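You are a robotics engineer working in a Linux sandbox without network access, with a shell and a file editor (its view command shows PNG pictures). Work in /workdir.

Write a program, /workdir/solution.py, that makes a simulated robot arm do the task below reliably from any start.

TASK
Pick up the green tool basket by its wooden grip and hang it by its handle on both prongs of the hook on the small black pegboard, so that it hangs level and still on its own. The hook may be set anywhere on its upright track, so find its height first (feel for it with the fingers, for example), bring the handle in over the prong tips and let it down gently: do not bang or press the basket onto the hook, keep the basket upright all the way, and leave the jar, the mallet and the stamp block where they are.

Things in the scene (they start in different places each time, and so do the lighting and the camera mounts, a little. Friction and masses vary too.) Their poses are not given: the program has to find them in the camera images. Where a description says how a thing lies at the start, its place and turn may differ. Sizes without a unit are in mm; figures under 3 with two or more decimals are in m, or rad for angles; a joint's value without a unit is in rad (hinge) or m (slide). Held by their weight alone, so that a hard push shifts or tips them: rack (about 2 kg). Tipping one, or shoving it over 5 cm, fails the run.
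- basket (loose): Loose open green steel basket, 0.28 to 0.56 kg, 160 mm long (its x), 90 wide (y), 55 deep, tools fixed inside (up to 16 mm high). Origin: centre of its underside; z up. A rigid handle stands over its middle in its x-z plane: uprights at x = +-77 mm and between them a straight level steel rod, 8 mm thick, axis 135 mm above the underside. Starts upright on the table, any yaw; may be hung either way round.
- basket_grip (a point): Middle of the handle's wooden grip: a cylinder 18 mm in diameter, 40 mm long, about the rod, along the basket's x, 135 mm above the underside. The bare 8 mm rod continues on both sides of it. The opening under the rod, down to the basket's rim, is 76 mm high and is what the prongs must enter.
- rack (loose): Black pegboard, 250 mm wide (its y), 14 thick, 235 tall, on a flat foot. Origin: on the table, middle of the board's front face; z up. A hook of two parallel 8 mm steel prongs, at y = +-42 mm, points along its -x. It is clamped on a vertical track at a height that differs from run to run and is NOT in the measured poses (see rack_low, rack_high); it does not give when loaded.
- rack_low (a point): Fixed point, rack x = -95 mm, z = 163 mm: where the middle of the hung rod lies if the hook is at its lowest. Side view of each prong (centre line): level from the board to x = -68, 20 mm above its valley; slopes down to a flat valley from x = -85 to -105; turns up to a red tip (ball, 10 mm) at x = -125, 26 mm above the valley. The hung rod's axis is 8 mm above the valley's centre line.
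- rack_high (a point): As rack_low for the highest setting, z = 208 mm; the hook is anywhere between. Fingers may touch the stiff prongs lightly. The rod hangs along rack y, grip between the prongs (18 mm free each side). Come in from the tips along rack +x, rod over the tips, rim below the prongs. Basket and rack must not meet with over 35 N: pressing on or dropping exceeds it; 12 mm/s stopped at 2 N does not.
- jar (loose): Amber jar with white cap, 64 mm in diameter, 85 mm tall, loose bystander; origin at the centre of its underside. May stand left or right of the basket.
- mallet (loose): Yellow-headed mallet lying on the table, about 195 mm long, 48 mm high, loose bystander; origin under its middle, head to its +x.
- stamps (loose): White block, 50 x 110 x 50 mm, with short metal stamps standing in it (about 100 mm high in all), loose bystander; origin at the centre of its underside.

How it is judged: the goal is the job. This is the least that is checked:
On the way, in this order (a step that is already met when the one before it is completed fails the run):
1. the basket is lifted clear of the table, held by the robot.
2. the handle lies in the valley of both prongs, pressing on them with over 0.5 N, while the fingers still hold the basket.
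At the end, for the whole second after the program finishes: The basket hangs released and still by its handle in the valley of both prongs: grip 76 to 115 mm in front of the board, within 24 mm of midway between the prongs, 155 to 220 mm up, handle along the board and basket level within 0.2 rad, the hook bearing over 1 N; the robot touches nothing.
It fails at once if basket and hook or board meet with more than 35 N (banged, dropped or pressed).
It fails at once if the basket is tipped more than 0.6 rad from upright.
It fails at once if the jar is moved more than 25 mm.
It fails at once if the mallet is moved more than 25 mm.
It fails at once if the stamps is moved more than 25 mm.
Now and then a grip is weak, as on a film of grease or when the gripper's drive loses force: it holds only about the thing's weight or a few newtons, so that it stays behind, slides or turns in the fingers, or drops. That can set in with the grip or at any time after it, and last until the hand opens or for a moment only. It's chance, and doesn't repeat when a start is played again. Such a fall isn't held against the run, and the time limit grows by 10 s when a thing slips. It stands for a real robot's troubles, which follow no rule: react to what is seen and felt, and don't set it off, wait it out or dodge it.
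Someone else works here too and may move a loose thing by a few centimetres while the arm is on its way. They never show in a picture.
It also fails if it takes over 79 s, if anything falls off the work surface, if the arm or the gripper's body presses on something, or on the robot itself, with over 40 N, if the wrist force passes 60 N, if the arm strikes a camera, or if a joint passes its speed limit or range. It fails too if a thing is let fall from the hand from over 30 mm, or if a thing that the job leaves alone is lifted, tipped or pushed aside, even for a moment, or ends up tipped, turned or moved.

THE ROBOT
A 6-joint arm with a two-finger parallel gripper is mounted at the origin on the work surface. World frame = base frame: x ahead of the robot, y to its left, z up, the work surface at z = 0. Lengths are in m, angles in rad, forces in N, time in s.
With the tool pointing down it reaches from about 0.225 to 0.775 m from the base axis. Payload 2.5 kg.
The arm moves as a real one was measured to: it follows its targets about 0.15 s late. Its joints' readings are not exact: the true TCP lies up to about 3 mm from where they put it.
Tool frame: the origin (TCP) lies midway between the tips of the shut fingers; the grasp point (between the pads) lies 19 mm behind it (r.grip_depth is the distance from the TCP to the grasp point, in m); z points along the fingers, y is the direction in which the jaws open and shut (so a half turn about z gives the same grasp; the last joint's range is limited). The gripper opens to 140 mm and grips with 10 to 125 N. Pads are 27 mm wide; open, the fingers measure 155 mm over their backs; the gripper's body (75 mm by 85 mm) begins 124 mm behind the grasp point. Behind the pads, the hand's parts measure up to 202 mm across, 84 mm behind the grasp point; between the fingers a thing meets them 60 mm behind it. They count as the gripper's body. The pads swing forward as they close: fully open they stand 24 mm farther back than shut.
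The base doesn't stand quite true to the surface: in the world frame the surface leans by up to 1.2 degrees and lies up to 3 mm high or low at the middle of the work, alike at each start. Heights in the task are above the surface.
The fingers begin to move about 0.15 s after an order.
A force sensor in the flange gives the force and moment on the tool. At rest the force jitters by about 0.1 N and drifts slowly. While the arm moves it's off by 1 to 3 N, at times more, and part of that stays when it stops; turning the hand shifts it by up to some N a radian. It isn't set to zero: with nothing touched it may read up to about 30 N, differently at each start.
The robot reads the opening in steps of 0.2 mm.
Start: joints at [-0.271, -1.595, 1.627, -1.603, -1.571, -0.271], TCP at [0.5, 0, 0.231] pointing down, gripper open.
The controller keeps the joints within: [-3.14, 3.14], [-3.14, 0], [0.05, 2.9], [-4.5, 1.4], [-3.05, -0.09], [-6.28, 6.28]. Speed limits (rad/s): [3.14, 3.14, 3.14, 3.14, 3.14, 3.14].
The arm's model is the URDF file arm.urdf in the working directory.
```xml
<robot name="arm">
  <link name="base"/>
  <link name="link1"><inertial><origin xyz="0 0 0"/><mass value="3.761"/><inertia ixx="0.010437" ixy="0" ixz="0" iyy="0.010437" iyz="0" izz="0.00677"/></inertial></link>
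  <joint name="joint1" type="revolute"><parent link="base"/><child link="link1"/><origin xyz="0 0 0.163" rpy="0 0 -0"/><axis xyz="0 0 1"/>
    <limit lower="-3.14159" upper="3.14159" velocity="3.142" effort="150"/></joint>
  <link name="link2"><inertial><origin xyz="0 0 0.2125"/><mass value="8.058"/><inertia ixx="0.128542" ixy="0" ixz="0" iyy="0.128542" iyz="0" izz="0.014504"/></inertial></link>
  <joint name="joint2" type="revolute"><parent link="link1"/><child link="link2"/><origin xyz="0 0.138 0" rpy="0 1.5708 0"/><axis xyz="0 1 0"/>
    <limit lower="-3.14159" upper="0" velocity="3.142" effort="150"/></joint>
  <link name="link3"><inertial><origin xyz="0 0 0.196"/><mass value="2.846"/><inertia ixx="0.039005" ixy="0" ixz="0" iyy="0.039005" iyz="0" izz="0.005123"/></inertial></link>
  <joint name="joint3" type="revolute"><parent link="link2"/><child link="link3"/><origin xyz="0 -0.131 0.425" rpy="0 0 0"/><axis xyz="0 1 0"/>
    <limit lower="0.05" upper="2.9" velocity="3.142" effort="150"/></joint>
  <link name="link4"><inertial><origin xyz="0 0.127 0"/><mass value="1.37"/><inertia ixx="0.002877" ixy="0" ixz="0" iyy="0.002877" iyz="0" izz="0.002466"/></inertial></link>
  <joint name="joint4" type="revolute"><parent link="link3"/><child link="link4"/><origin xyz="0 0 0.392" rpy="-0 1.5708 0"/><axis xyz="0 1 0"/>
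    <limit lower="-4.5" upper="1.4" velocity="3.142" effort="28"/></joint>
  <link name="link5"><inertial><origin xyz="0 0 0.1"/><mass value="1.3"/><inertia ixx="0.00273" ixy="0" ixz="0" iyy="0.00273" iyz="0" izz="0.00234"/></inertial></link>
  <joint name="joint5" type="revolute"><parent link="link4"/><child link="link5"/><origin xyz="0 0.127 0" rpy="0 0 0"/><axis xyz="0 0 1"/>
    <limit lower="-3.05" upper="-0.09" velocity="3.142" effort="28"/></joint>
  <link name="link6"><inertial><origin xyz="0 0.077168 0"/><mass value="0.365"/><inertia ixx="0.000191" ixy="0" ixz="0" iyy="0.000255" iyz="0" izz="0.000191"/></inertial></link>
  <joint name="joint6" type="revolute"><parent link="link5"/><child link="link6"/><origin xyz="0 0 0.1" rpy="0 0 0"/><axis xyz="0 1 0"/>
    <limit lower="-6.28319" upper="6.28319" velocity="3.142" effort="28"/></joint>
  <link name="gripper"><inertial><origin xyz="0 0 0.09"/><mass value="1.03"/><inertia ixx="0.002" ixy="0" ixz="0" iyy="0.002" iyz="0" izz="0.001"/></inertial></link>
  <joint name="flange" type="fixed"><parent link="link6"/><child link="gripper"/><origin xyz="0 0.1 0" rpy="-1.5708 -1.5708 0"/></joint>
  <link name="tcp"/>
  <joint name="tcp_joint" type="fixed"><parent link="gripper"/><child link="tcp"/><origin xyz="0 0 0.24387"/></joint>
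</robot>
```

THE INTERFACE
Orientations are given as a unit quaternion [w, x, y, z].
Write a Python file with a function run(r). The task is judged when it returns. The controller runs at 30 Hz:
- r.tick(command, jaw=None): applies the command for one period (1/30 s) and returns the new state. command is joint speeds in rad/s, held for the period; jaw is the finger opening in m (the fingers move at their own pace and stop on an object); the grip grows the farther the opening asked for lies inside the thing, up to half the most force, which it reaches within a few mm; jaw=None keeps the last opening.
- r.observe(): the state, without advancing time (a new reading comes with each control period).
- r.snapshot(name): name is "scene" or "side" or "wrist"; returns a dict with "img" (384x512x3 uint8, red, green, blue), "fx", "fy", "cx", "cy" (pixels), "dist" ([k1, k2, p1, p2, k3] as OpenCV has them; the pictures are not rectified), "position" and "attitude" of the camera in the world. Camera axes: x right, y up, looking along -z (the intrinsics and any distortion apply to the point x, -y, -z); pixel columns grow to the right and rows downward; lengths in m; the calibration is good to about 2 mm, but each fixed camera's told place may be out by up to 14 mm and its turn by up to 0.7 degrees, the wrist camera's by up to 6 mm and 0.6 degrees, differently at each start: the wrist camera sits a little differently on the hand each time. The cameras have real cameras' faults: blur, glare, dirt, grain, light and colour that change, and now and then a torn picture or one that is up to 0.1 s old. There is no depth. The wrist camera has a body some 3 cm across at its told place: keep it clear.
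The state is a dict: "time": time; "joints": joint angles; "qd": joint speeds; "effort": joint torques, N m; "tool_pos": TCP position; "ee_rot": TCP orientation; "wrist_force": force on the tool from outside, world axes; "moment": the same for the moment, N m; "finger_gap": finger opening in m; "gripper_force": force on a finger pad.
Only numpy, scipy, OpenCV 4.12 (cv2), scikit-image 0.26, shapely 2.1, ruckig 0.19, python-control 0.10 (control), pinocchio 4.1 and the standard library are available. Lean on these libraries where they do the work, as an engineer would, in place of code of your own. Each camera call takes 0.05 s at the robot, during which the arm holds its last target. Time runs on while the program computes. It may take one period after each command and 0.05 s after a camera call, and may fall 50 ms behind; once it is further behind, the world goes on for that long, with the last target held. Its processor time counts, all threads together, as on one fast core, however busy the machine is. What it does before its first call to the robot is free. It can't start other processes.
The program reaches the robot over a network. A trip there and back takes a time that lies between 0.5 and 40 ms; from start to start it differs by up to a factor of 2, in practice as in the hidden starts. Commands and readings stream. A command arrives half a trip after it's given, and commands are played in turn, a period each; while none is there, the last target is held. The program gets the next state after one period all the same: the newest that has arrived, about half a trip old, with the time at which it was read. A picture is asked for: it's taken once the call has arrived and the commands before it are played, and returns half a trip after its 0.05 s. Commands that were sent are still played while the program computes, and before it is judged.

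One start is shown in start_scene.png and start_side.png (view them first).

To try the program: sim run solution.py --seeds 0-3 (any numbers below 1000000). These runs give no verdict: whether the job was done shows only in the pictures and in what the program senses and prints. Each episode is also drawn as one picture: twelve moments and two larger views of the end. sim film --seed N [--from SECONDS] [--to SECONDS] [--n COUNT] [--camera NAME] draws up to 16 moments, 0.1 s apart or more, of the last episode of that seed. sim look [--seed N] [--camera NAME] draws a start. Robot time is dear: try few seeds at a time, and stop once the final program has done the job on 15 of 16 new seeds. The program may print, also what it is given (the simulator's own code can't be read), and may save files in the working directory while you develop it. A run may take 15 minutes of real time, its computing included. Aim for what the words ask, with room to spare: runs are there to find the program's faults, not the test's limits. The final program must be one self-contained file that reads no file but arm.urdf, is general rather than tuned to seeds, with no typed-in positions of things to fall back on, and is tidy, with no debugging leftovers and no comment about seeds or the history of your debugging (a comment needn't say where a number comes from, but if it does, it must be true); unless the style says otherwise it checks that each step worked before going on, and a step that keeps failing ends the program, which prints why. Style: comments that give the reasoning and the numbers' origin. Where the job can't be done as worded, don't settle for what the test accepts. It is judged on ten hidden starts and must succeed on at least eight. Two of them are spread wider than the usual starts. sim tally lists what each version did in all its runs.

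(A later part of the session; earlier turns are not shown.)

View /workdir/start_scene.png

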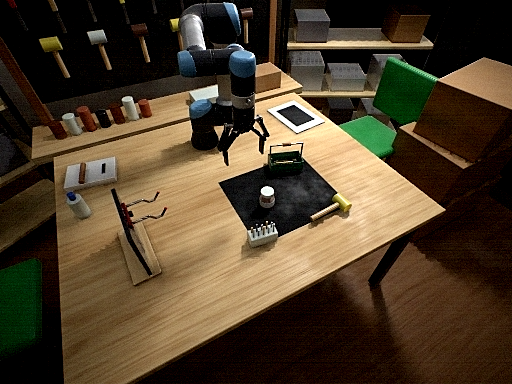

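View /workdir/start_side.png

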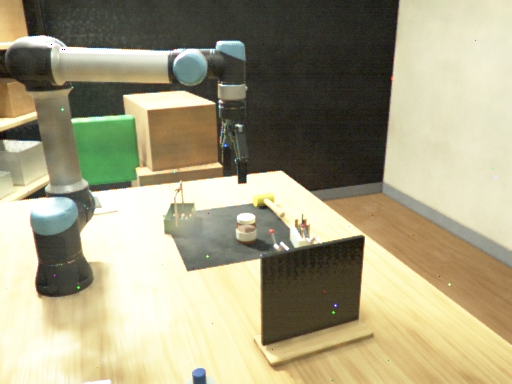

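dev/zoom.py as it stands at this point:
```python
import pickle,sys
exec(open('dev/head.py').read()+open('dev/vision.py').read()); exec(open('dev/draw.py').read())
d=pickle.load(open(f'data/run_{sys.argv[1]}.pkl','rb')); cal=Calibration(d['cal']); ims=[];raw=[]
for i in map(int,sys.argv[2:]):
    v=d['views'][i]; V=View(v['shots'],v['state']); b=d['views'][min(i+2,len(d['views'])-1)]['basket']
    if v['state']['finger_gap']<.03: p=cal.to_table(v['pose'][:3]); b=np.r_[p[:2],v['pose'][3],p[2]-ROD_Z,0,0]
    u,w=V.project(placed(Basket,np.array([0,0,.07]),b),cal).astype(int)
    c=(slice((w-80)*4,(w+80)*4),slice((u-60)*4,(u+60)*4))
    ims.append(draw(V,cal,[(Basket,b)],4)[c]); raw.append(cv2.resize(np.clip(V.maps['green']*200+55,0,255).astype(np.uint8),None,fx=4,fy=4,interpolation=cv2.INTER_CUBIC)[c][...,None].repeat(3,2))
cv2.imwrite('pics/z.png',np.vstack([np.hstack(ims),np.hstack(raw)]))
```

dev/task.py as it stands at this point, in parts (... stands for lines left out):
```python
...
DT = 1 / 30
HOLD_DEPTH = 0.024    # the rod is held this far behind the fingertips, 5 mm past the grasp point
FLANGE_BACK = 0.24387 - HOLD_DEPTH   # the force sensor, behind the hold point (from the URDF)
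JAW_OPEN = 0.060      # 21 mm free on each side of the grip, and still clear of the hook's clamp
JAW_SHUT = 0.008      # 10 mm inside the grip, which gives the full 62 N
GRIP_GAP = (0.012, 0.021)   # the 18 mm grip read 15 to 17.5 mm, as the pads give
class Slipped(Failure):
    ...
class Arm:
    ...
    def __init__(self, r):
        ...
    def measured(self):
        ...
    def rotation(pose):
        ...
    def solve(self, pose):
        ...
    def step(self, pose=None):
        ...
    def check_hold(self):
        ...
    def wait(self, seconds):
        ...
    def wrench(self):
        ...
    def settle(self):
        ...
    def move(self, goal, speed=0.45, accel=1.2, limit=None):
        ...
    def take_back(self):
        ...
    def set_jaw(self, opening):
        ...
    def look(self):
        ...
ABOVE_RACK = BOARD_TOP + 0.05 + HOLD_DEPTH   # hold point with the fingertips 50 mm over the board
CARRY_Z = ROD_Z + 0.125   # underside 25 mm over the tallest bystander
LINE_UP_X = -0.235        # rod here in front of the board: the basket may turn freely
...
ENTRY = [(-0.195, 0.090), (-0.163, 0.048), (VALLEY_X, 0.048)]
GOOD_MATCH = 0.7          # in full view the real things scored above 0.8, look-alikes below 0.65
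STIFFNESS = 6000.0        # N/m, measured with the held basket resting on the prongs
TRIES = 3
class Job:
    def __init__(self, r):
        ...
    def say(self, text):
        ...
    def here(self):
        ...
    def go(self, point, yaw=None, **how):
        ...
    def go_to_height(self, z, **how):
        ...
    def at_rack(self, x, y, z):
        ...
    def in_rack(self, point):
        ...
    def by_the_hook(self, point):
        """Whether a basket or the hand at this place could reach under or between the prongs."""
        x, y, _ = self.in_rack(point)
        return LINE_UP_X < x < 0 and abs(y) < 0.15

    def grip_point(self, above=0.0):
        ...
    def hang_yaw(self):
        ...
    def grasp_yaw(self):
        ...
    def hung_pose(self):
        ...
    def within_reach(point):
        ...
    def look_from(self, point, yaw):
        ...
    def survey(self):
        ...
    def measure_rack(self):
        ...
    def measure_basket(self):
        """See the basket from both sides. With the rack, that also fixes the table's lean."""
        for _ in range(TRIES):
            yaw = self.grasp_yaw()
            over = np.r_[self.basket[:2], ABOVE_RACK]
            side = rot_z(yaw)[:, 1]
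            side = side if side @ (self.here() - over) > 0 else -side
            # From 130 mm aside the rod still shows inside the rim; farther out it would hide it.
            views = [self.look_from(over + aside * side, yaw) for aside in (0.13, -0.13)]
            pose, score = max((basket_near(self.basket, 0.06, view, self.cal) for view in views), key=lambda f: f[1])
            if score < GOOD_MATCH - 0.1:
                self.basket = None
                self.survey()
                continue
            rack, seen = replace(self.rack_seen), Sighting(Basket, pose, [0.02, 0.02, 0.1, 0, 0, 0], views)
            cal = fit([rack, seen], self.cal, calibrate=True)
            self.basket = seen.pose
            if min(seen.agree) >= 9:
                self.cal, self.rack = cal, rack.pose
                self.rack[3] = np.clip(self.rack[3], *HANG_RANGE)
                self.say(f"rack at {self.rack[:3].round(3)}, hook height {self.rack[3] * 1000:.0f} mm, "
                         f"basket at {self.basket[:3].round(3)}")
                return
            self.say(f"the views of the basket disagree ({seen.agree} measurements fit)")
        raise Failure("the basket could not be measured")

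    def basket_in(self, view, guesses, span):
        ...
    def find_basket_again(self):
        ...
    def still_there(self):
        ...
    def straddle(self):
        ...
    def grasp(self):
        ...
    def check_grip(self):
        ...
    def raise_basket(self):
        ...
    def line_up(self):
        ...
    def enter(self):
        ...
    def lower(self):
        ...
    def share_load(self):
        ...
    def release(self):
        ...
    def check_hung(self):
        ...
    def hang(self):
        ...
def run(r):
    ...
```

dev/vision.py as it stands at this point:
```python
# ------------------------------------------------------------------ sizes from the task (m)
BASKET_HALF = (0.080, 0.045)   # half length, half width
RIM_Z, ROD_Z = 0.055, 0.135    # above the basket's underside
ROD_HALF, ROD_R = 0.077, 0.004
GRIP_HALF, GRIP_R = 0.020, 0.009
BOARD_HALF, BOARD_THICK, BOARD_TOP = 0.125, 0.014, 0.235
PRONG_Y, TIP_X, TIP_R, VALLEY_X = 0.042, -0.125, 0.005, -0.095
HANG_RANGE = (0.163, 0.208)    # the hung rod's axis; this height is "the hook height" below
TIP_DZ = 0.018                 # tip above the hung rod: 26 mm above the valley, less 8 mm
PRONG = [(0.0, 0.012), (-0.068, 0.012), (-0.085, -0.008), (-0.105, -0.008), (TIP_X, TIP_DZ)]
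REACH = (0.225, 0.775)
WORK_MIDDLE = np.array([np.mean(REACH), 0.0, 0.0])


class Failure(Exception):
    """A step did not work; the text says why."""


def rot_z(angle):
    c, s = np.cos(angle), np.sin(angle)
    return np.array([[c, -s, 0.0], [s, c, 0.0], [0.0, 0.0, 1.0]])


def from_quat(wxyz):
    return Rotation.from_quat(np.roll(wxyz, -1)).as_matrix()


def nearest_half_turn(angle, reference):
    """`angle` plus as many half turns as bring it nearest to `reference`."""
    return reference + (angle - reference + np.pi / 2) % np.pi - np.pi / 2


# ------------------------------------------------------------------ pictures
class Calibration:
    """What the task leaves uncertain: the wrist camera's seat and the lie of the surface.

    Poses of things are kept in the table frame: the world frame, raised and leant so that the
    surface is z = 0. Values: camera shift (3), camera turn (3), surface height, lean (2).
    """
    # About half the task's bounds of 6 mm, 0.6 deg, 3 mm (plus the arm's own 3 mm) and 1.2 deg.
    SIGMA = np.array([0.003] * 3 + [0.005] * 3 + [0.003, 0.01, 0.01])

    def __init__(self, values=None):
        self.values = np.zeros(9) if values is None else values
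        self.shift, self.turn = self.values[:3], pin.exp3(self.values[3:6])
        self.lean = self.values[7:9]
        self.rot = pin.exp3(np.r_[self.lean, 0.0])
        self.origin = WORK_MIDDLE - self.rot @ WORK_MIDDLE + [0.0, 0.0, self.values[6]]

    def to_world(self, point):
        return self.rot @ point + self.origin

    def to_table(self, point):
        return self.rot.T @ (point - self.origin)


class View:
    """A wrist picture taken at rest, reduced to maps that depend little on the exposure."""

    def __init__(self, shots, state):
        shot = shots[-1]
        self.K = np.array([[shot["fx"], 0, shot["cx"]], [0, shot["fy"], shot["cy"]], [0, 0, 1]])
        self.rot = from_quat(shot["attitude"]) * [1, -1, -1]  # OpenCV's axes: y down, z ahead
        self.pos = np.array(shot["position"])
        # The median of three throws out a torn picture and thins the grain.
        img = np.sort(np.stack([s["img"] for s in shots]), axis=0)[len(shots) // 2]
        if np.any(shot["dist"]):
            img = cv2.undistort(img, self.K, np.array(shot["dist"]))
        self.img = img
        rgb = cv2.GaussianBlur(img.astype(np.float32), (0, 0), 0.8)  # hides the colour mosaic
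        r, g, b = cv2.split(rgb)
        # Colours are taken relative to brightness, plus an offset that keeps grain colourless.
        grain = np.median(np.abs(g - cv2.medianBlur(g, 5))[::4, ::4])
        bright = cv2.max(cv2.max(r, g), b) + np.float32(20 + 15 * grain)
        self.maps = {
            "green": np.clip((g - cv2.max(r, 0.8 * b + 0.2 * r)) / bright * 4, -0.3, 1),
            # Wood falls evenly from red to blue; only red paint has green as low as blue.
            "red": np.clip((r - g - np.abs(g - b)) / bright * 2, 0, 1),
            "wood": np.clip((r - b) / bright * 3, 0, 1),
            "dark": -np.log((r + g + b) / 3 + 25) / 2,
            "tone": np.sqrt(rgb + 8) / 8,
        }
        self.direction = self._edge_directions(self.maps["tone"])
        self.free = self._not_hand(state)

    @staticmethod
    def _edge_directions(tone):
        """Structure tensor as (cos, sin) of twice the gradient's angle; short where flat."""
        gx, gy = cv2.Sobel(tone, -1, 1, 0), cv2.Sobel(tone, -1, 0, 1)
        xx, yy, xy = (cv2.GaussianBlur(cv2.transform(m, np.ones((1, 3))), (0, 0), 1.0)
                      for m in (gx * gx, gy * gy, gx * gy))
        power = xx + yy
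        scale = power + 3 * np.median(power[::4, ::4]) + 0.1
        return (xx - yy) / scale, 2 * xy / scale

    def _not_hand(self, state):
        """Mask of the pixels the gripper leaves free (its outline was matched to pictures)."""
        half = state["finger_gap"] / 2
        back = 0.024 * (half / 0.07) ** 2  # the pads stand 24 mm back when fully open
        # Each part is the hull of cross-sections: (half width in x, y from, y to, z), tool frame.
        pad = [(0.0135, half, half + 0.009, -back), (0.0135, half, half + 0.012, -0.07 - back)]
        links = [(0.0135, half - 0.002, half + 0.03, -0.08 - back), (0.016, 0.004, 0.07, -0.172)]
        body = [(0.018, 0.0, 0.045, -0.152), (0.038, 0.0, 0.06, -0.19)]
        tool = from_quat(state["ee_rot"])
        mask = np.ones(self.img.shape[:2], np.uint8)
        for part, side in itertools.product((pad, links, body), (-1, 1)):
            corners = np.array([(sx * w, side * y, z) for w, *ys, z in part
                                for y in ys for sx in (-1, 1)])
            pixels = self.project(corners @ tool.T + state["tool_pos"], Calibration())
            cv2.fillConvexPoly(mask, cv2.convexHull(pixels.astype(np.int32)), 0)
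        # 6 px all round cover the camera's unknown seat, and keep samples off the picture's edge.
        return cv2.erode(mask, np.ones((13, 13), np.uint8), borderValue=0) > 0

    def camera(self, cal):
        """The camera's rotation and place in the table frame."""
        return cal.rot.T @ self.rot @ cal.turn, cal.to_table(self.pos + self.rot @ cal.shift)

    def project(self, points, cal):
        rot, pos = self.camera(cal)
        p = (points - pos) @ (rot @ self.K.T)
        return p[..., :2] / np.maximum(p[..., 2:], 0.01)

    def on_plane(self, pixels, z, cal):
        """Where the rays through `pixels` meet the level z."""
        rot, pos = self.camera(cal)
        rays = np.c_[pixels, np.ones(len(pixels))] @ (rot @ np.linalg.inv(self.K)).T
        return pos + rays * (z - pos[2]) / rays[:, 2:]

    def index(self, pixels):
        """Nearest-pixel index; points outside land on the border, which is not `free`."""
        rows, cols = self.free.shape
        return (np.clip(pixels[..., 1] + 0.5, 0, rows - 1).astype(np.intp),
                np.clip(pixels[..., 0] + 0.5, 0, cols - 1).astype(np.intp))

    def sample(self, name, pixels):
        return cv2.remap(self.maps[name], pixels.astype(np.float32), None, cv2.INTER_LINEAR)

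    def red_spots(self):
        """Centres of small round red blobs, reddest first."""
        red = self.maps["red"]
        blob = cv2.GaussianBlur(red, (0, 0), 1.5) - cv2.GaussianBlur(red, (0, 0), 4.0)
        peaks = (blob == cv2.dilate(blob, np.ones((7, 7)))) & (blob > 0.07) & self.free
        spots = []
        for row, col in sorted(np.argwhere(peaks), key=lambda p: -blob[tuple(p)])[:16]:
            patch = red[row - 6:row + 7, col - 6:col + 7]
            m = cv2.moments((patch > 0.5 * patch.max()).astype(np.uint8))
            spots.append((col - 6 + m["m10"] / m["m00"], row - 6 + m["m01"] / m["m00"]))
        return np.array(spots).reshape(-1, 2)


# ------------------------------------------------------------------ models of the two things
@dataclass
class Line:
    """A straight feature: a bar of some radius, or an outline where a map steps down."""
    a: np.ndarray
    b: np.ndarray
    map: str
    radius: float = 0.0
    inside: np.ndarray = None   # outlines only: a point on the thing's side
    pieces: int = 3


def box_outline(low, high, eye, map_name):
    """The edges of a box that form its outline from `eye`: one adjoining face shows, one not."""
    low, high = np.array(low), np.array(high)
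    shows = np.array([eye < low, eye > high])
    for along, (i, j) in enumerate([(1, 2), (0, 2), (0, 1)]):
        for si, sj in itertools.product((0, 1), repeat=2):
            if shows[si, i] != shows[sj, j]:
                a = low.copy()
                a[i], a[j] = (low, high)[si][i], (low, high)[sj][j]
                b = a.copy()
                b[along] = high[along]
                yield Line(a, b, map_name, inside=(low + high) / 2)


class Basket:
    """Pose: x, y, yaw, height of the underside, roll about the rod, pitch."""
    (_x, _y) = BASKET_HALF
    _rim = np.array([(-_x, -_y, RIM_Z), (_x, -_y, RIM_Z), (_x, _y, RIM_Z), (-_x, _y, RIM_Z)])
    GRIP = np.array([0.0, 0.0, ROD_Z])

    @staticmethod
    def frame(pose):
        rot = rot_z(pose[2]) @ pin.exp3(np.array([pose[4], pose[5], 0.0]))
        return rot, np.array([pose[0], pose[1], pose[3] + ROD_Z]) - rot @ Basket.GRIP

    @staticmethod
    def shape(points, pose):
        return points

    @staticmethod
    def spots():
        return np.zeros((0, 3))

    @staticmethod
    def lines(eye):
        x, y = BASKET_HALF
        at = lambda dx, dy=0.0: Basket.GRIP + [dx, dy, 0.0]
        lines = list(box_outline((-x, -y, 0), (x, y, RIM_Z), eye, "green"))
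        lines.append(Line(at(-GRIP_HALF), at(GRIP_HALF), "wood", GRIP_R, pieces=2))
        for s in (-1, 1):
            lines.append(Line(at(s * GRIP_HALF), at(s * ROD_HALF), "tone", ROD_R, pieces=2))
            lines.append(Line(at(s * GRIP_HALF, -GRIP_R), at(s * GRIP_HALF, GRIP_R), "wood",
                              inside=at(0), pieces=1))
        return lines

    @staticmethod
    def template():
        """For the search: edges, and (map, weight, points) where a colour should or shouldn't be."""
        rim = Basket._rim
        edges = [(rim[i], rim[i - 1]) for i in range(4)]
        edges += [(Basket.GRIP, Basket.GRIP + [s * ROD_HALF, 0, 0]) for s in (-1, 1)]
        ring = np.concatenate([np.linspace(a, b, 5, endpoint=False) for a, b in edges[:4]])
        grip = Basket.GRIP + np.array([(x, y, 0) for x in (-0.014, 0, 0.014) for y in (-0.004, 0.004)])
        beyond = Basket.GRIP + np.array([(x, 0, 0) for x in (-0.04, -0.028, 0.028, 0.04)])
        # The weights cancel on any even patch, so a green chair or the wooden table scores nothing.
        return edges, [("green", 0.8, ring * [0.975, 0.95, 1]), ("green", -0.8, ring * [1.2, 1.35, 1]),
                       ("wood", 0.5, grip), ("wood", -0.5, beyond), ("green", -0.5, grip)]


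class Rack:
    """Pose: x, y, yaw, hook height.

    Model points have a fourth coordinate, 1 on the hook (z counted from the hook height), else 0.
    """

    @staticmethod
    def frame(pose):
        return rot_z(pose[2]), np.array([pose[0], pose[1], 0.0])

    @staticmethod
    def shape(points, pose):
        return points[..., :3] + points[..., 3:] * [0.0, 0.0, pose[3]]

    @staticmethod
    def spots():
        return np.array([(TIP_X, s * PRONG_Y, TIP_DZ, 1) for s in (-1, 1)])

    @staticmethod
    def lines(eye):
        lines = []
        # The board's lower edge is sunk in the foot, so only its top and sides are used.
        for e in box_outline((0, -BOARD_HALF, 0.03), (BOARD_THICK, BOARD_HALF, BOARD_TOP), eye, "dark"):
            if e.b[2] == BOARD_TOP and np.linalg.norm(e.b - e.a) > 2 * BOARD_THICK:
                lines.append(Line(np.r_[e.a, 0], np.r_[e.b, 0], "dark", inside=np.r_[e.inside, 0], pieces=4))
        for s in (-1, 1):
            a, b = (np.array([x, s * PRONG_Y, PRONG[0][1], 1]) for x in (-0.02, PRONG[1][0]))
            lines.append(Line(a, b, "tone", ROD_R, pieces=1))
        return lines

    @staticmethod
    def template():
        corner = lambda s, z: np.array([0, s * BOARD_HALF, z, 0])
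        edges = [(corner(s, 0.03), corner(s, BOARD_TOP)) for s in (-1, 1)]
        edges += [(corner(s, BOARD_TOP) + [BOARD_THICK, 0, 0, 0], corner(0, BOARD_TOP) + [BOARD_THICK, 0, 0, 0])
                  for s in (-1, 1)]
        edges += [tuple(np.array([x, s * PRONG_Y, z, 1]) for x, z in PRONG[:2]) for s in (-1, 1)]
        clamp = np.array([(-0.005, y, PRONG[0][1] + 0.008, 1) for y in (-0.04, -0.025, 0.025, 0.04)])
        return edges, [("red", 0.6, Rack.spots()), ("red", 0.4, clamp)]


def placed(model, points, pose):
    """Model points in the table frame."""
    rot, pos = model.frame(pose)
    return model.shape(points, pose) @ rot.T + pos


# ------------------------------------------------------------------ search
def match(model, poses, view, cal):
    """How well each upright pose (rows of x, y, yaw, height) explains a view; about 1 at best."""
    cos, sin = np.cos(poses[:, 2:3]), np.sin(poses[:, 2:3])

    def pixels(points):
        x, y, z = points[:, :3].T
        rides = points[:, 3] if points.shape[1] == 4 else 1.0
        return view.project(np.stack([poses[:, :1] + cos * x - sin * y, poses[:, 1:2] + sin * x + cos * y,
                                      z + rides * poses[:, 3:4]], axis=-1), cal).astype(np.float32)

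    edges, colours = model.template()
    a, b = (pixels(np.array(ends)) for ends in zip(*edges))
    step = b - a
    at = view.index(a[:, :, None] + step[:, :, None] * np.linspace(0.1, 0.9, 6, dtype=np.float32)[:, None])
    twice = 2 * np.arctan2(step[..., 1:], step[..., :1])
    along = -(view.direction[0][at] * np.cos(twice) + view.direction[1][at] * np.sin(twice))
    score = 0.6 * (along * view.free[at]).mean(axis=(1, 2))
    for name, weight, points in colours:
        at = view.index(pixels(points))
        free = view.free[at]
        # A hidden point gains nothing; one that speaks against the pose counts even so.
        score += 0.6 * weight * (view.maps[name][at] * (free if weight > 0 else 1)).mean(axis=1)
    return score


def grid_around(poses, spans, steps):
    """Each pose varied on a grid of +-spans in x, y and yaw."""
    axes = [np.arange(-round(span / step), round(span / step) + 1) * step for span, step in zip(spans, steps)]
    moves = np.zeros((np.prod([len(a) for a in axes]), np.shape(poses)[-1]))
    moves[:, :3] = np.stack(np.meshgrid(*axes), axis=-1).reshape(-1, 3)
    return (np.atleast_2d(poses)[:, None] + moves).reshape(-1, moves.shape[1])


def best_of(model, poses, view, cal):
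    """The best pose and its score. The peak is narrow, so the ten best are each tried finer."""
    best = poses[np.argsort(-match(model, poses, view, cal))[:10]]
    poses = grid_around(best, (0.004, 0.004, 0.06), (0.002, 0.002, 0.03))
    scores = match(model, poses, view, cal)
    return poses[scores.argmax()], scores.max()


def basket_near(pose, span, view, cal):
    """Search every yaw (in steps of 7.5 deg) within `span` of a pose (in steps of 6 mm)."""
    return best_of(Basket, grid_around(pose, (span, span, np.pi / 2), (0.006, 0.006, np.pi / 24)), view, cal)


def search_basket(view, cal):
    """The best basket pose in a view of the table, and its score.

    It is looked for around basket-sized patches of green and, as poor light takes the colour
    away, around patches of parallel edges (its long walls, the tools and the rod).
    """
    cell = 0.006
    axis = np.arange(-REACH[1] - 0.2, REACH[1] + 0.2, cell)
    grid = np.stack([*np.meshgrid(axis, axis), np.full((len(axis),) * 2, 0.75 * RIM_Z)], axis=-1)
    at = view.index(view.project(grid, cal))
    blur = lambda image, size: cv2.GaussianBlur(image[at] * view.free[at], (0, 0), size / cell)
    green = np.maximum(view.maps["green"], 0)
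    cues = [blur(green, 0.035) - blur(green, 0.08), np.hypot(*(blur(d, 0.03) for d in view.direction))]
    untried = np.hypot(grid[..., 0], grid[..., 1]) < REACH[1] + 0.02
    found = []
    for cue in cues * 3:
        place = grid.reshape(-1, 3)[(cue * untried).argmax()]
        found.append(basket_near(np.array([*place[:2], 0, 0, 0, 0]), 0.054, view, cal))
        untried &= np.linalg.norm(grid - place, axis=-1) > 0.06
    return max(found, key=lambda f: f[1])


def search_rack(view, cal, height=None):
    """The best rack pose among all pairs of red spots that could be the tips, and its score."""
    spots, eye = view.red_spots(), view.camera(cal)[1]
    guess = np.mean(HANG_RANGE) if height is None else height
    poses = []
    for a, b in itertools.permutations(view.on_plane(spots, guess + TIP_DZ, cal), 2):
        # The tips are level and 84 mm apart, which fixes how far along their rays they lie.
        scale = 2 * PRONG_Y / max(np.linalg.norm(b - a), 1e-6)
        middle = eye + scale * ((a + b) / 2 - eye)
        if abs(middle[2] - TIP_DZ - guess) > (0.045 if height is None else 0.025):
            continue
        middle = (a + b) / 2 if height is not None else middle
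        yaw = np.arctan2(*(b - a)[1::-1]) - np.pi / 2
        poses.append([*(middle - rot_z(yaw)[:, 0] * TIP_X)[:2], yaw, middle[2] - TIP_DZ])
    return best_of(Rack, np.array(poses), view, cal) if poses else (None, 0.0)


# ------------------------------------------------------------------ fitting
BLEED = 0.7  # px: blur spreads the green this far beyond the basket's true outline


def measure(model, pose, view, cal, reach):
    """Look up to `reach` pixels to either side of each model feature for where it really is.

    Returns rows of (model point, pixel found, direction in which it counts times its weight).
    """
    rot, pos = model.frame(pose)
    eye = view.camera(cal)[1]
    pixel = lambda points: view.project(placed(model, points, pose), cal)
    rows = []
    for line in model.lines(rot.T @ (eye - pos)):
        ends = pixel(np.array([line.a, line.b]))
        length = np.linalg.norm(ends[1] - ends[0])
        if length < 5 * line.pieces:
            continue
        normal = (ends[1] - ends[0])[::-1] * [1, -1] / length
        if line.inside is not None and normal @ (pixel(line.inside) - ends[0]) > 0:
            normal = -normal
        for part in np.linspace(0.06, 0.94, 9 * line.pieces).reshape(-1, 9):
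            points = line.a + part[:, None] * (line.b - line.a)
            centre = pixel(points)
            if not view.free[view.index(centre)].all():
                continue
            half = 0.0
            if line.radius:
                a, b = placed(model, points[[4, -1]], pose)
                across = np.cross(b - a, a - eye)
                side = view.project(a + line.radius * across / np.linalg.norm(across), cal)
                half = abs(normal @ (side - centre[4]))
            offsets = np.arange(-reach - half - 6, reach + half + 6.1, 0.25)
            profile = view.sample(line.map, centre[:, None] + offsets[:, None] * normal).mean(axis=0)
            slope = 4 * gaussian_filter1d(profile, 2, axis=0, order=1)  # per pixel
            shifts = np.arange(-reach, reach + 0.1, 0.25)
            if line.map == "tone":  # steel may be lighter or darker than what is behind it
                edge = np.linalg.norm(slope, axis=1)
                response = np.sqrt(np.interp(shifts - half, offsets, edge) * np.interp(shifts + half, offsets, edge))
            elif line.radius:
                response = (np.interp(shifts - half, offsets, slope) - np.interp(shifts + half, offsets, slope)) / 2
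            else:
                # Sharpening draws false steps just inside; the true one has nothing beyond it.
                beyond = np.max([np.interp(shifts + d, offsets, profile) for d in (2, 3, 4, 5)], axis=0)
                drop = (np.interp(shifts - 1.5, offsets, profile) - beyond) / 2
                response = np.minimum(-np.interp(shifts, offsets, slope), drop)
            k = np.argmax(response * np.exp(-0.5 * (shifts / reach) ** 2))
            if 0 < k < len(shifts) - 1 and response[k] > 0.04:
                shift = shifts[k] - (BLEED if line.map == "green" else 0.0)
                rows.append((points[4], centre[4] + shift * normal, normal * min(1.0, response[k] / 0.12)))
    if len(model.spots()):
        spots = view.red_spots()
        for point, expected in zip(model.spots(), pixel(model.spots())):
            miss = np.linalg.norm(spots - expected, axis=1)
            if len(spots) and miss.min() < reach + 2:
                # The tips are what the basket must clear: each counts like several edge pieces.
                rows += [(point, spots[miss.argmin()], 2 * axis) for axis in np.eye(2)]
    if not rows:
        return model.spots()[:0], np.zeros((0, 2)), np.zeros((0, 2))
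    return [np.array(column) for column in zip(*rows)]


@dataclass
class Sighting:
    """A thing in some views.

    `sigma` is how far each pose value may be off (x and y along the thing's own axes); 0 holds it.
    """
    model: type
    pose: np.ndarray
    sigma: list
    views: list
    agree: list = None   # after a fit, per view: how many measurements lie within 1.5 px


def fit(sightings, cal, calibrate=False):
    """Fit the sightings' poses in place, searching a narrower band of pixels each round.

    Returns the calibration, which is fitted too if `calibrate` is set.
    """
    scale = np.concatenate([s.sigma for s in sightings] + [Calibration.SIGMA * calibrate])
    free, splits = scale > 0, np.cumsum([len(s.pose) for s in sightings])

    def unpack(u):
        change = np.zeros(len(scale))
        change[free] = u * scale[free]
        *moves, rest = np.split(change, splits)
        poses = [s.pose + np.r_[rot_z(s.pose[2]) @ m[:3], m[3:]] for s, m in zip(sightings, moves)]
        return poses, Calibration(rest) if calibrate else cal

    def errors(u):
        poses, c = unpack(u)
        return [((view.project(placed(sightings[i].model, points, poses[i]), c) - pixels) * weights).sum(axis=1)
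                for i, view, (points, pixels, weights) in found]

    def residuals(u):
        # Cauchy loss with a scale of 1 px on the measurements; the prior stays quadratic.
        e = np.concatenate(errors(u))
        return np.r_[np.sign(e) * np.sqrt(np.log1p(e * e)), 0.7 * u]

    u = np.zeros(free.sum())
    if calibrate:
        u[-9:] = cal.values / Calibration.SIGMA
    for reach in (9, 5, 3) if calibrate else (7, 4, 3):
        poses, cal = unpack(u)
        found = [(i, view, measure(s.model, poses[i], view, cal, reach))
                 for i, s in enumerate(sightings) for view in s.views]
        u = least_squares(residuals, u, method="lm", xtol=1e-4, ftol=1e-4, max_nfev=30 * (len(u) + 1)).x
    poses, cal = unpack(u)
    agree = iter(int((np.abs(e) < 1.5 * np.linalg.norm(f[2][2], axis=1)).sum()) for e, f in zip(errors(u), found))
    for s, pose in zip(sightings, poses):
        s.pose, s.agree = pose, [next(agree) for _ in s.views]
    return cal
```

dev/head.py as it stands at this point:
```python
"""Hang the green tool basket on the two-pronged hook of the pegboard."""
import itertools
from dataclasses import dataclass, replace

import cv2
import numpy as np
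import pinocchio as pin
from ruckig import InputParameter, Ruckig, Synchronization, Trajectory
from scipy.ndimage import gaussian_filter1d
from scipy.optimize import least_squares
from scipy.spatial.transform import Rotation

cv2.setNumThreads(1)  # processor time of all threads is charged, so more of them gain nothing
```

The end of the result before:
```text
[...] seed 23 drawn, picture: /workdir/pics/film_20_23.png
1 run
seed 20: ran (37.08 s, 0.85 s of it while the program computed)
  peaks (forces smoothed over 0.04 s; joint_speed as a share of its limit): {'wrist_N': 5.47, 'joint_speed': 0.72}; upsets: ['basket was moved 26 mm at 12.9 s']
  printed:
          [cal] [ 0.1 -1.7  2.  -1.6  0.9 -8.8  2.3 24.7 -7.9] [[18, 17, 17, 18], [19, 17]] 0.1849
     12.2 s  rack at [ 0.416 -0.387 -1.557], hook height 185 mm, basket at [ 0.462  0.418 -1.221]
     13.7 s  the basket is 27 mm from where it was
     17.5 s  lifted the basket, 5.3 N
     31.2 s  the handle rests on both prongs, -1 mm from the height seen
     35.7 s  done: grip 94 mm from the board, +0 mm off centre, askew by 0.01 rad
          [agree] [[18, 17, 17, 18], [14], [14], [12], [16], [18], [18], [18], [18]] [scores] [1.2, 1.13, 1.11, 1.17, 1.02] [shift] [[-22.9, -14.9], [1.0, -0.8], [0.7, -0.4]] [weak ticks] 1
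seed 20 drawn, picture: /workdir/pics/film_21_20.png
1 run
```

```bash
cd /workdir; sed -i 's/        return LINE_UP_X < x < 0 and abs(y) < 0.15/        return bool(LINE_UP_X < x < 0 and abs(y) < 0.15)/' dev/task.py; python3 - <<'E'
import pickle,cv2,numpy as np
exec(open('dev/head.py').read()+open('dev/vision.py').read())
rows=[]
for s,idx in ((23,(5,6,10,12)),(0,(6,7,8,9))):
    d=pickle.load(open(f'data/run_{s}.pkl','rb')); print(len(d['views'])); cal=Calibration(d['cal']); r=[]
    for i in idx:
        v=d['views'][i]; V=View(v['shots'],v['state']); b=v['basket']
        u,w=V.project(placed(Basket,np.array([0,0,.07]),b),cal).astype(int)
        r.append(cv2.resize(V.img[w-80:w+80,u-60:u+60,::-1],None,fx=4,fy=4,interpolation=cv2.INTER_CUBIC))
    rows.append(np.hstack(r))
cv2.imwrite('pics/z.png',np.vstack(rows))
E
```

View /workdir/pics/z.png

```text
22
10
```

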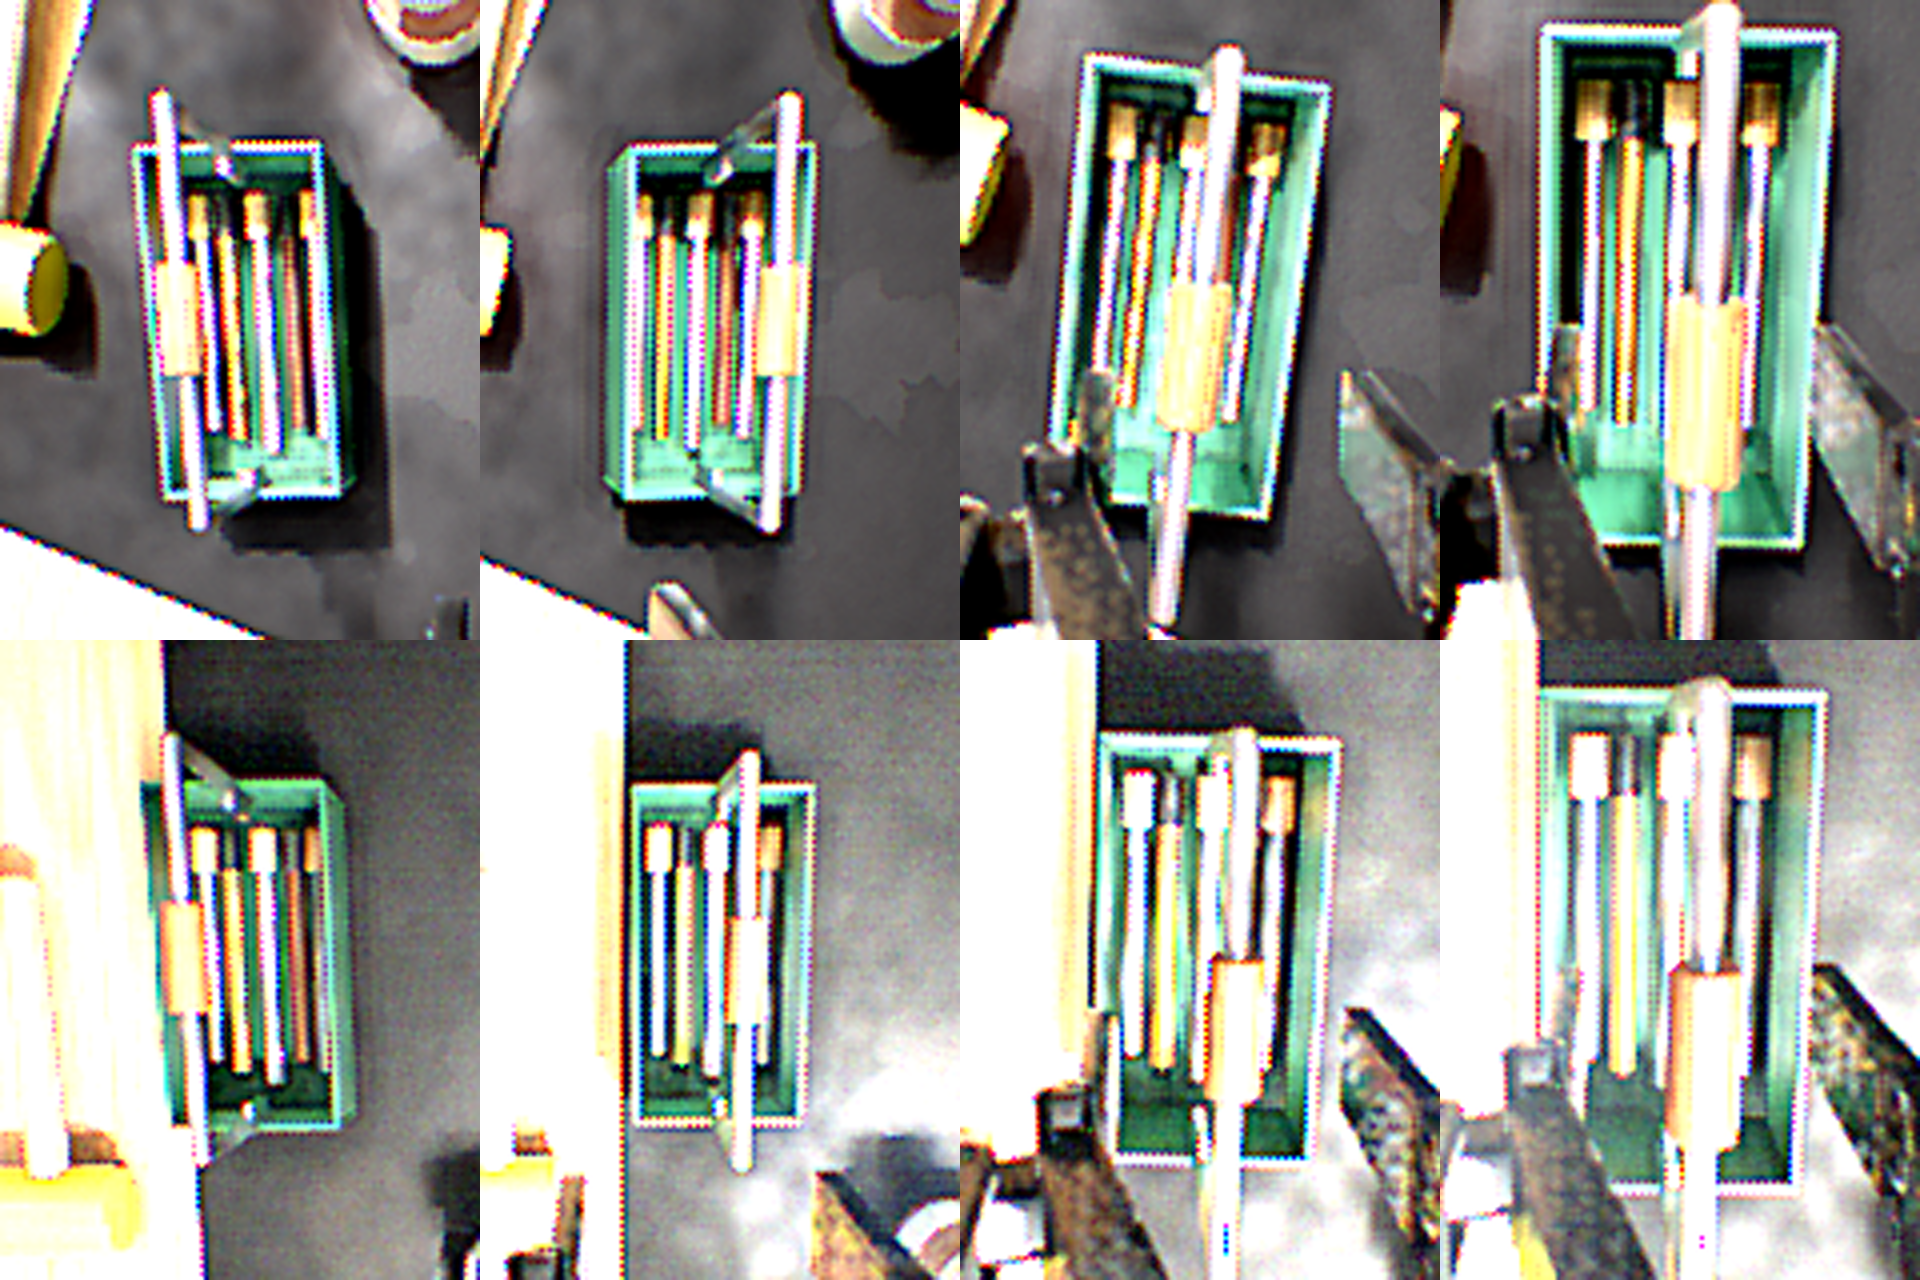

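```bash
cd /workdir; python3 - <<'E'
s=open('dev/vision.py').read()
def rep(a,b):
    global s
    assert s.count(a)==1,a
    s=s.replace(a,b)
a=s.index("@dataclass\nclass Line"); b=s.index("class Basket:")
s=s[:a]+'''# A feature is found from the profile of a map across it. Each of the following functions gives the
# strength of its kind of feature at some shifts (px) from where it is expected; `value` and
# `slope` read the profile at any shifts, and shifts grow away from the thing.
def edge(value, slope, shifts, half):
    """The map steps down and stays down (sharpening draws false steps just inside)."""
    beyond = np.max([value(shifts + d) for d in (2, 3, 4, 5)], axis=0)
    return np.minimum(-slope(shifts), (value(shifts - 1.5) - beyond) / 2)


def band(value, slope, shifts, half):
    """The map is high over the feature's width."""
    return (slope(shifts - half) - slope(shifts + half)) / 2


def steel(value, slope, shifts, half):
    """Two edges a width apart: steel may be lighter or darker than what lies behind it."""
    return np.sqrt(np.linalg.norm(slope(shifts - half), axis=1) * np.linalg.norm(slope(shifts + half), axis=1))


def rim(value, slope, shifts, half):
    """A thin line, bright in the green channel; against pale wood, a step up in the red one."""
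    line = value(shifts)[:, 1] - np.maximum(value(shifts - 2.5), value(shifts + 2.5))[:, 1]
    rise = (value(shifts + 4) - value(shifts - 1))[:, 0] / 4
    return np.maximum(line, np.minimum(slope(shifts + half)[:, 0], rise) / 2)


@dataclass
class Line:
    """A straight feature of a model, measured in `pieces` parts."""
    a: np.ndarray
    b: np.ndarray
    kind: callable
    map: str
    pieces: int
    radius: float = 0.0
    inside: np.ndarray = None   # a point on the thing's side, if the kind is one-sided


'''+s[b:]
a=s.index("        x, y = BASKET_HALF\n"); b=s.index("    @staticmethod\n    def template():\n        \"\"\"For the search")
s=s[:a]+'''        wall = 0.0015  # half its thickness, as it looks in the pictures
        x, y = np.array(BASKET_HALF) - wall
        top = lambda dx, dy: np.array([dx, dy, RIM_Z])
        rod = lambda dx, dy=0.0: np.array([dx, dy, ROD_Z])
        lines = [Line(rod(-GRIP_HALF), rod(GRIP_HALF), band, "wood", 2, GRIP_R)]
        for s in (-1, 1):
            lines += [Line(top(-x, s * y), top(x, s * y), rim, "tone", 4, wall, top(0, 0)),
                      Line(rod(s * GRIP_HALF), rod(s * ROD_HALF), steel, "tone", 2, ROD_R),
                      Line(rod(s * GRIP_HALF, -GRIP_R), rod(s * GRIP_HALF, GRIP_R), edge, "wood", 1, inside=rod(0))]
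            # The short sides, leaving out the upright in the middle.
            lines += [Line(top(s * x, t * 0.01), top(s * x, t * y), rim, "tone", 1, wall, top(0, 0)) for t in (-1, 1)]
        return lines

'''+s[b:]
a=s.index("        lines = []\n        # The board's lower"); b=s.index("    @staticmethod\n    def template():\n        corner")
s=s[:a]+'''        """The board's outline as seen from `eye` (above it), and the level part of each prong."""
        board = lambda x, y, z: np.array([x, y, z, 0])
        middle = board(BOARD_THICK / 2, 0, BOARD_TOP / 2)
        shows = {0.0: eye[0] < 0, BOARD_THICK: eye[0] > BOARD_THICK}  # the front, the back
        lines = []
        # An edge is part of the outline if just one of its two faces shows.
        for x, s in itertools.product(shows, (-1, 1)):
            if not shows[x]:
                lines.append(Line(board(x, 0, BOARD_TOP), board(x, s * BOARD_HALF, BOARD_TOP),
                                  edge, "dark", 2, inside=board(BOARD_THICK / 2, 0, BOARD_TOP)))
            if shows[x] != (s * eye[1] > BOARD_HALF):  # from 30 mm up, which is clear of the foot
                lines.append(Line(board(x, s * BOARD_HALF, 0.03), board(x, s * BOARD_HALF, BOARD_TOP),
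                                  edge, "dark", 4, inside=middle))
        for s in (-1, 1):
            a, b = (np.array([x, s * PRONG_Y, PRONG_DZ, 1]) for x in (-0.02, PRONG_BEND_X))
            lines.append(Line(a, b, steel, "tone", 1, ROD_R))
        return lines

'''+s[b:]
rep('''PRONG = [(0.0, 0.012), (-0.068, 0.012), (-0.085, -0.008), (-0.105, -0.008), (TIP_X, TIP_DZ)]''','''PRONG_DZ, PRONG_BEND_X = 0.012, -0.068   # the prong's level part: 20 mm above the valley, less 8 mm''')
rep('''tuple(np.array([x, s * PRONG_Y, z, 1]) for x, z in PRONG[:2])''','''tuple(np.array([x, s * PRONG_Y, PRONG_DZ, 1]) for x in (0, PRONG_BEND_X))''')
rep("PRONG[0][1] + 0.008","PRONG_DZ + 0.008")
rep("PRONG_Y, TIP_X, TIP_R, VALLEY_X = 0.042, -0.125, 0.005, -0.095","PRONG_Y, TIP_X, VALLEY_X = 0.042, -0.125, -0.095")
rep("BLEED = 0.7  # px: blur spreads the green this far beyond the basket's true outline\n\n\n","")
a=s.index("            slope = 4 * gaussian"); b=s.index("    if len(model.spots()):")
s=s[:a]+'''            slope = 4 * gaussian_filter1d(profile, 2, axis=0, order=1)  # per pixel
            shifts = np.arange(-reach, reach + 0.1, 0.25)
            strength = line.kind(*(make_interp_spline(offsets, p, k=1) for p in (profile, slope)), shifts, half)
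            k = np.argmax(strength * np.exp(-0.5 * (shifts / reach) ** 2))  # prefer the nearer one
            if 0 < k < len(shifts) - 1 and strength[k] > 0.04:
                rows.append((points[4], centre[4] + shifts[k] * normal, normal * min(1.0, strength[k] / 0.12)))
'''+s[b:]
rep('''    agree: list = None ''','''    starts: list = None  # per view, a pose that suits it alone: where to measure first
    agree: list = None ''')
rep('''        # Cauchy loss with a scale of 1 px on the measurements; the prior stays quadratic.
        e = np.concatenate(errors(u))
        return np.r_[np.sign(e) * np.sqrt(np.log1p(e * e)), 0.7 * u]''','''        # Cauchy loss on the measurements, so that stray ones fade; the prior stays quadratic.
        e = np.concatenate(errors(u)) / spread
        return np.r_[spread * np.sign(e) * np.sqrt(np.log1p(e * e)), 0.7 * u]''')
rep('''    for reach in (9, 5, 3) if calibrate else (7, 4, 3):
        poses, cal = unpack(u)
        found = [(i, view, measure(s.model, poses[i], view, cal, reach))
                 for i, s in enumerate(sightings) for view in s.views]
''','''    for first, reach, spread in ((True, 7, 4.0), (False, 4, 1.5), (False, 3, 1.0)):  # px
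        poses, cal = unpack(u)
        found = [(i, view, measure(s.model, s.starts[j] if first and s.starts else poses[i], view, cal, reach))
                 for i, s in enumerate(sightings) for j, view in enumerate(s.views)]
''')
rep("s.pose, s.agree = pose, [next(agree) for _ in s.views]","s.pose, s.starts, s.agree = pose, None, [next(agree) for _ in s.views]")
open('dev/vision.py','w').write(s)
s=open('dev/task.py').read()
rep('''            pose, score = max((basket_near(self.basket, 0.06, view, self.cal) for view in views), key=lambda f: f[1])
''','''            found = [basket_near(self.basket, 0.06, view, self.cal) for view in views]
            pose, score = max(found, key=lambda f: f[1])
''')
rep('''            rack, seen = replace(self.rack_seen), Sighting(Basket, pose, [0.02, 0.02, 0.1, 0, 0, 0], views)
''','''            starts = [np.r_[p[:2], nearest_half_turn(p[2], pose[2]), p[3:]] for p, _ in found]
            seen = Sighting(Basket, np.mean(starts, axis=0), [0.02, 0.02, 0.1, 0, 0, 0], views, starts)
            rack = replace(self.rack_seen)
''')
open('dev/task.py','w').write(s)
E
sed -i 's/^from scipy.ndimage/from scipy.interpolate import make_interp_spline\nfrom scipy.ndimage/' dev/head.py
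cat > dev/t4.py <<'E'
import pickle,time,sys,glob
exec(open('dev/head.py').read()+open('dev/vision.py').read())
np.set_printoptions(precision=4,suppress=True,linewidth=200)
for s in sys.argv[1:]:
    d=pickle.load(open(f'data/run_{s}.pkl','rb')); W=d['views']; V=[View(v['shots'],v['state']) for v in W]
    n=sum(v['pose'][2]>.4 for v in W[:4]); RV=V[n:n+4]; BV=V[n+4:n+6]; cal=Calibration()
    rk,sr=max([search_rack(v,cal) for v in RV],key=lambda f:f[1])
    R=Sighting(Rack,rk,[.02,.02,.1,.02],RV); cal=fit([R],cal,True)
    f=[basket_near(W[n+4]['basket'],.06,v,cal) for v in BV]; st=[np.r_[p[:2],nearest_half_turn(p[2],f[0][0][2]),p[3:]] for p,_ in f]
    B=Sighting(Basket,np.mean(st,0),[.02,.02,.1,0,0,0],BV,st); t=time.process_time(); cal=fit([R,B],cal,True)
    print(s,R.pose[3].round(4),R.agree,B.agree,(cal.values*1000).round(1),round(time.process_time()-t,2))
    b=B.pose
    for v,w in zip(V[n+6:],W[n+6:]):
        if w['pose'][2]<.22 and w['state']['finger_gap']>.03:
            p,sc=basket_near(b,.048,v,cal); S=Sighting(Basket,p,[.01,.01,.1,0,0,0],[v]); fit([S],cal)
            print('      z',w['pose'][2].round(3),round(sc,2),S.agree,(rot_z(-b[2])[:2,:2]@(S.pose-b)[:2]*1000).round(1),round(nearest_half_turn(S.pose[2]-b[2],0),3)); b=S.pose
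        if w['pose'][2]>.29 and w['state']['time']>30:
            h=np.r_[placed(Rack,np.array([VALLEY_X,0,0,0]),R.pose)[:2],w['pose'][3],R.pose[3]-ROD_Z,0,0]
            S=Sighting(Basket,h,[0.01, 0.01, 0.05, 0.003, 0.1, 0.05],[v]); fit([S],cal); print('      hung',S.agree,(rot_z(-h[2])[:2,:2]@(S.pose-h)[:2]*1000).round(1),((S.pose-h)[2:]*1000).round(1))
E
OMP_NUM_THREADS=1 python3 dev/t4.py 0 23 17 20 1 2 6 14 19
```

```text
0 0.2013 [18, 11, 13, 18] [20, 19] [-2.3 -2.5  0.9  3.5  5.3 -5.5  1.5 23.6 -6.6] 0.26
      z 0.191 0.67 [15] [ 0.1 -1. ] -0.007
      z 0.137 0.58 [10] [-0.5 -0.4] 0.006
23 0.197 [17, 13, 16, 16] [13, 18] [ -1.7  -0.9  -0.5   2.8   1.4 -15.9  -0.3  -7.4  -3.7] 0.19
      z 0.191 0.78 [8] [-8.2 23.1] -0.054
      z 0.191 0.86 [10] [-0.1  6.9] 0.054
      z 0.191 0.78 [11] [0.1 1.2] 0.006
      z 0.137 0.75 [9] [ 0.6 -1.6] -0.004
      hung [16] [7.4 0.1] [-0.6 -2.6 -0.1 22.6]
      hung [16] [7.9 0.1] [-0.7 -2.4 -0.7 26.4]
      hung [16] [7.8 0.1] [-1.1 -2.7 -0.9 23.9]
      hung [15] [7.8 0.1] [-1.  -2.7 -1.5 23.9]
      hung [15] [7.9 0. ] [-2.  -2.7 -0.9 24.8]
      hung [15] [8.  0.1] [-1.2 -2.8 -1.8 27.2]
      hung [15] [7.8 0.3] [-0.4 -2.6 -2.3 24.4]
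      hung [15] [8.  0.1] [-0.4 -2.7 -1.1 26.5]
17 0.1751 [18, 18, 16, 18] [17, 18] [  1.    1.2   3.4  -5.9  -1.8 -17.4   3.1  20.9  -4.3] 0.34
      z 0.196 1.04 [16] [-0.6  0.3] 0.004
      z 0.142 0.94 [10] [ 0.5 -1.6] -0.011
      hung [18] [2.2 0.7] [ 13.1  -5.4 -17.8   9.4]
      hung [19] [2.3 0.6] [  9.1  -5.5 -15.7  10.1]
      hung [19] [2.3 0.5] [  9.7  -5.5 -15.8  10.1]
      hung [19] [2.6 0.6] [ 10.4  -5.6 -14.8  12.7]
20 0.1851 [18, 17, 17, 18] [20, 17] [ 0.4 -1.7  1.8 -1.9  0.2 -9.2  2.2 24.5 -5.2] 0.34
      z 0.201 1.13 [12] [-20.  -14.4] 0.004
      z 0.202 1.15 [15] [-1.9 -0.4] -0.006
      z 0.147 1.02 [10] [ 1.  -0.6] 0.007
      hung [18] [ 0.5 -1.9] [ 8.2 -3.5 -3.4 -6.5]
      hung [18] [ 0.4 -2.1] [ 7.8 -3.4 -0.4 -8.5]
      hung [18] [ 0.3 -2. ] [ 8.5 -3.5 -1.  -8.4]
      hung [18] [ 0.6 -2. ] [ 7.3 -3.3  0.1 -7.8]
1 0.1797 [18, 14, 18, 18] [20, 20] [ 2.2 -3.7  0.8 -3.3  6.  -6.4  1.6 18.3 -3.6] 0.28
      z 0.195 1.17 [14] [-0.5 -0.6] -0.001
      hung [18] [1.3 1.3] [  8.6  -5.5 -22.5   7.5]
      hung [18] [0.9 1.2] [  9.5  -5.2 -21.4   2.5]
      hung [18] [1.  1.2] [ 10.2  -5.3 -21.7   1.5]
      hung [18] [0.8 1.2] [ 10.2  -5.3 -21.7   0. ]
2 0.1919 [18, 16, 18, 18] [20, 18] [ -2.3  -4.8  -0.4  -3.    1.1 -14.6   0.7  18.5   0.2] 0.32
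      z 0.196 1.1 [16] [17.6  2.4] -0.007
      z 0.195 1.0 [12] [-0.6 -0.6] 0.024
      hung [20] [2. 1.] [ 3.  -4.5 -6.9  2.3]
      hung [20] [2. 1.] [ 3.6 -4.2 -5.8 -3. ]
      hung [20] [2.  1.1] [  1.6  -4.3 -10.4  -3.3]
      hung [20] [2. 1.] [ 1.5 -4.2 -6.4 -3.4]
6 0.2103 [18, 16, 17, 17] [18, 20] [-2.5 -1.4  2.3 -0.6  4.5 -7.2  2.6 15.2 -1.5] 0.29
      z 0.196 1.0 [15] [-0.8 -1.9] -0.007
      hung [18] [ 1.8 -0.1] [ 7.2 -2.1 -6.6  5.2]
      hung [17] [ 2.2 -0.2] [ 6.5 -2.3 -4.6  9. ]
      hung [17] [ 2.2 -0.4] [ 6.1 -2.2 -0.8 10.3]
      hung [17] [ 2.  -0.3] [ 4.7 -2.2 -1.9  7.4]
14 0.1946 [18, 17, 18, 15] [20, 20] [ -1.1  -2.9   0.6  -2.8   2.1 -11.6   1.3  18.3  -7.5] 0.19
      z 0.197 0.89 [14] [-1.3 -1.4] 0.006
      hung [19] [ 0.9 -0.4] [-5.3 -3.3 21.9  9.8]
      hung [19] [ 0.7 -0.4] [-5.8 -3.6 21.4  7.4]
      hung [20] [ 0.6 -0.3] [-5.7 -3.3 20.5  8. ]
      hung [20] [ 0.7 -0.4] [-5.2 -3.5 22.4  9. ]
19 0.1805 [18, 18, 18, 18] [16, 17] [  1.9  -1.4  -0.1  -5.4   4.  -16.9   0.2  14.1  -6.4] 0.31
      z 0.198 1.15 [14] [-2.8 -1. ] -0.005
      hung [15] [ 1.5 -0.9] [ 5.5 -3.7 -6.  11.2]
      hung [16] [ 1.1 -1.1] [ 5.3 -3.4 -5.8  9.7]
      hung [14] [ 1.2 -1. ] [ 4.3 -3.3 -5.7 10.9]
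      hung [16] [ 0.8 -0.8] [ 5.5 -2.8 -6.8  5.9]
```

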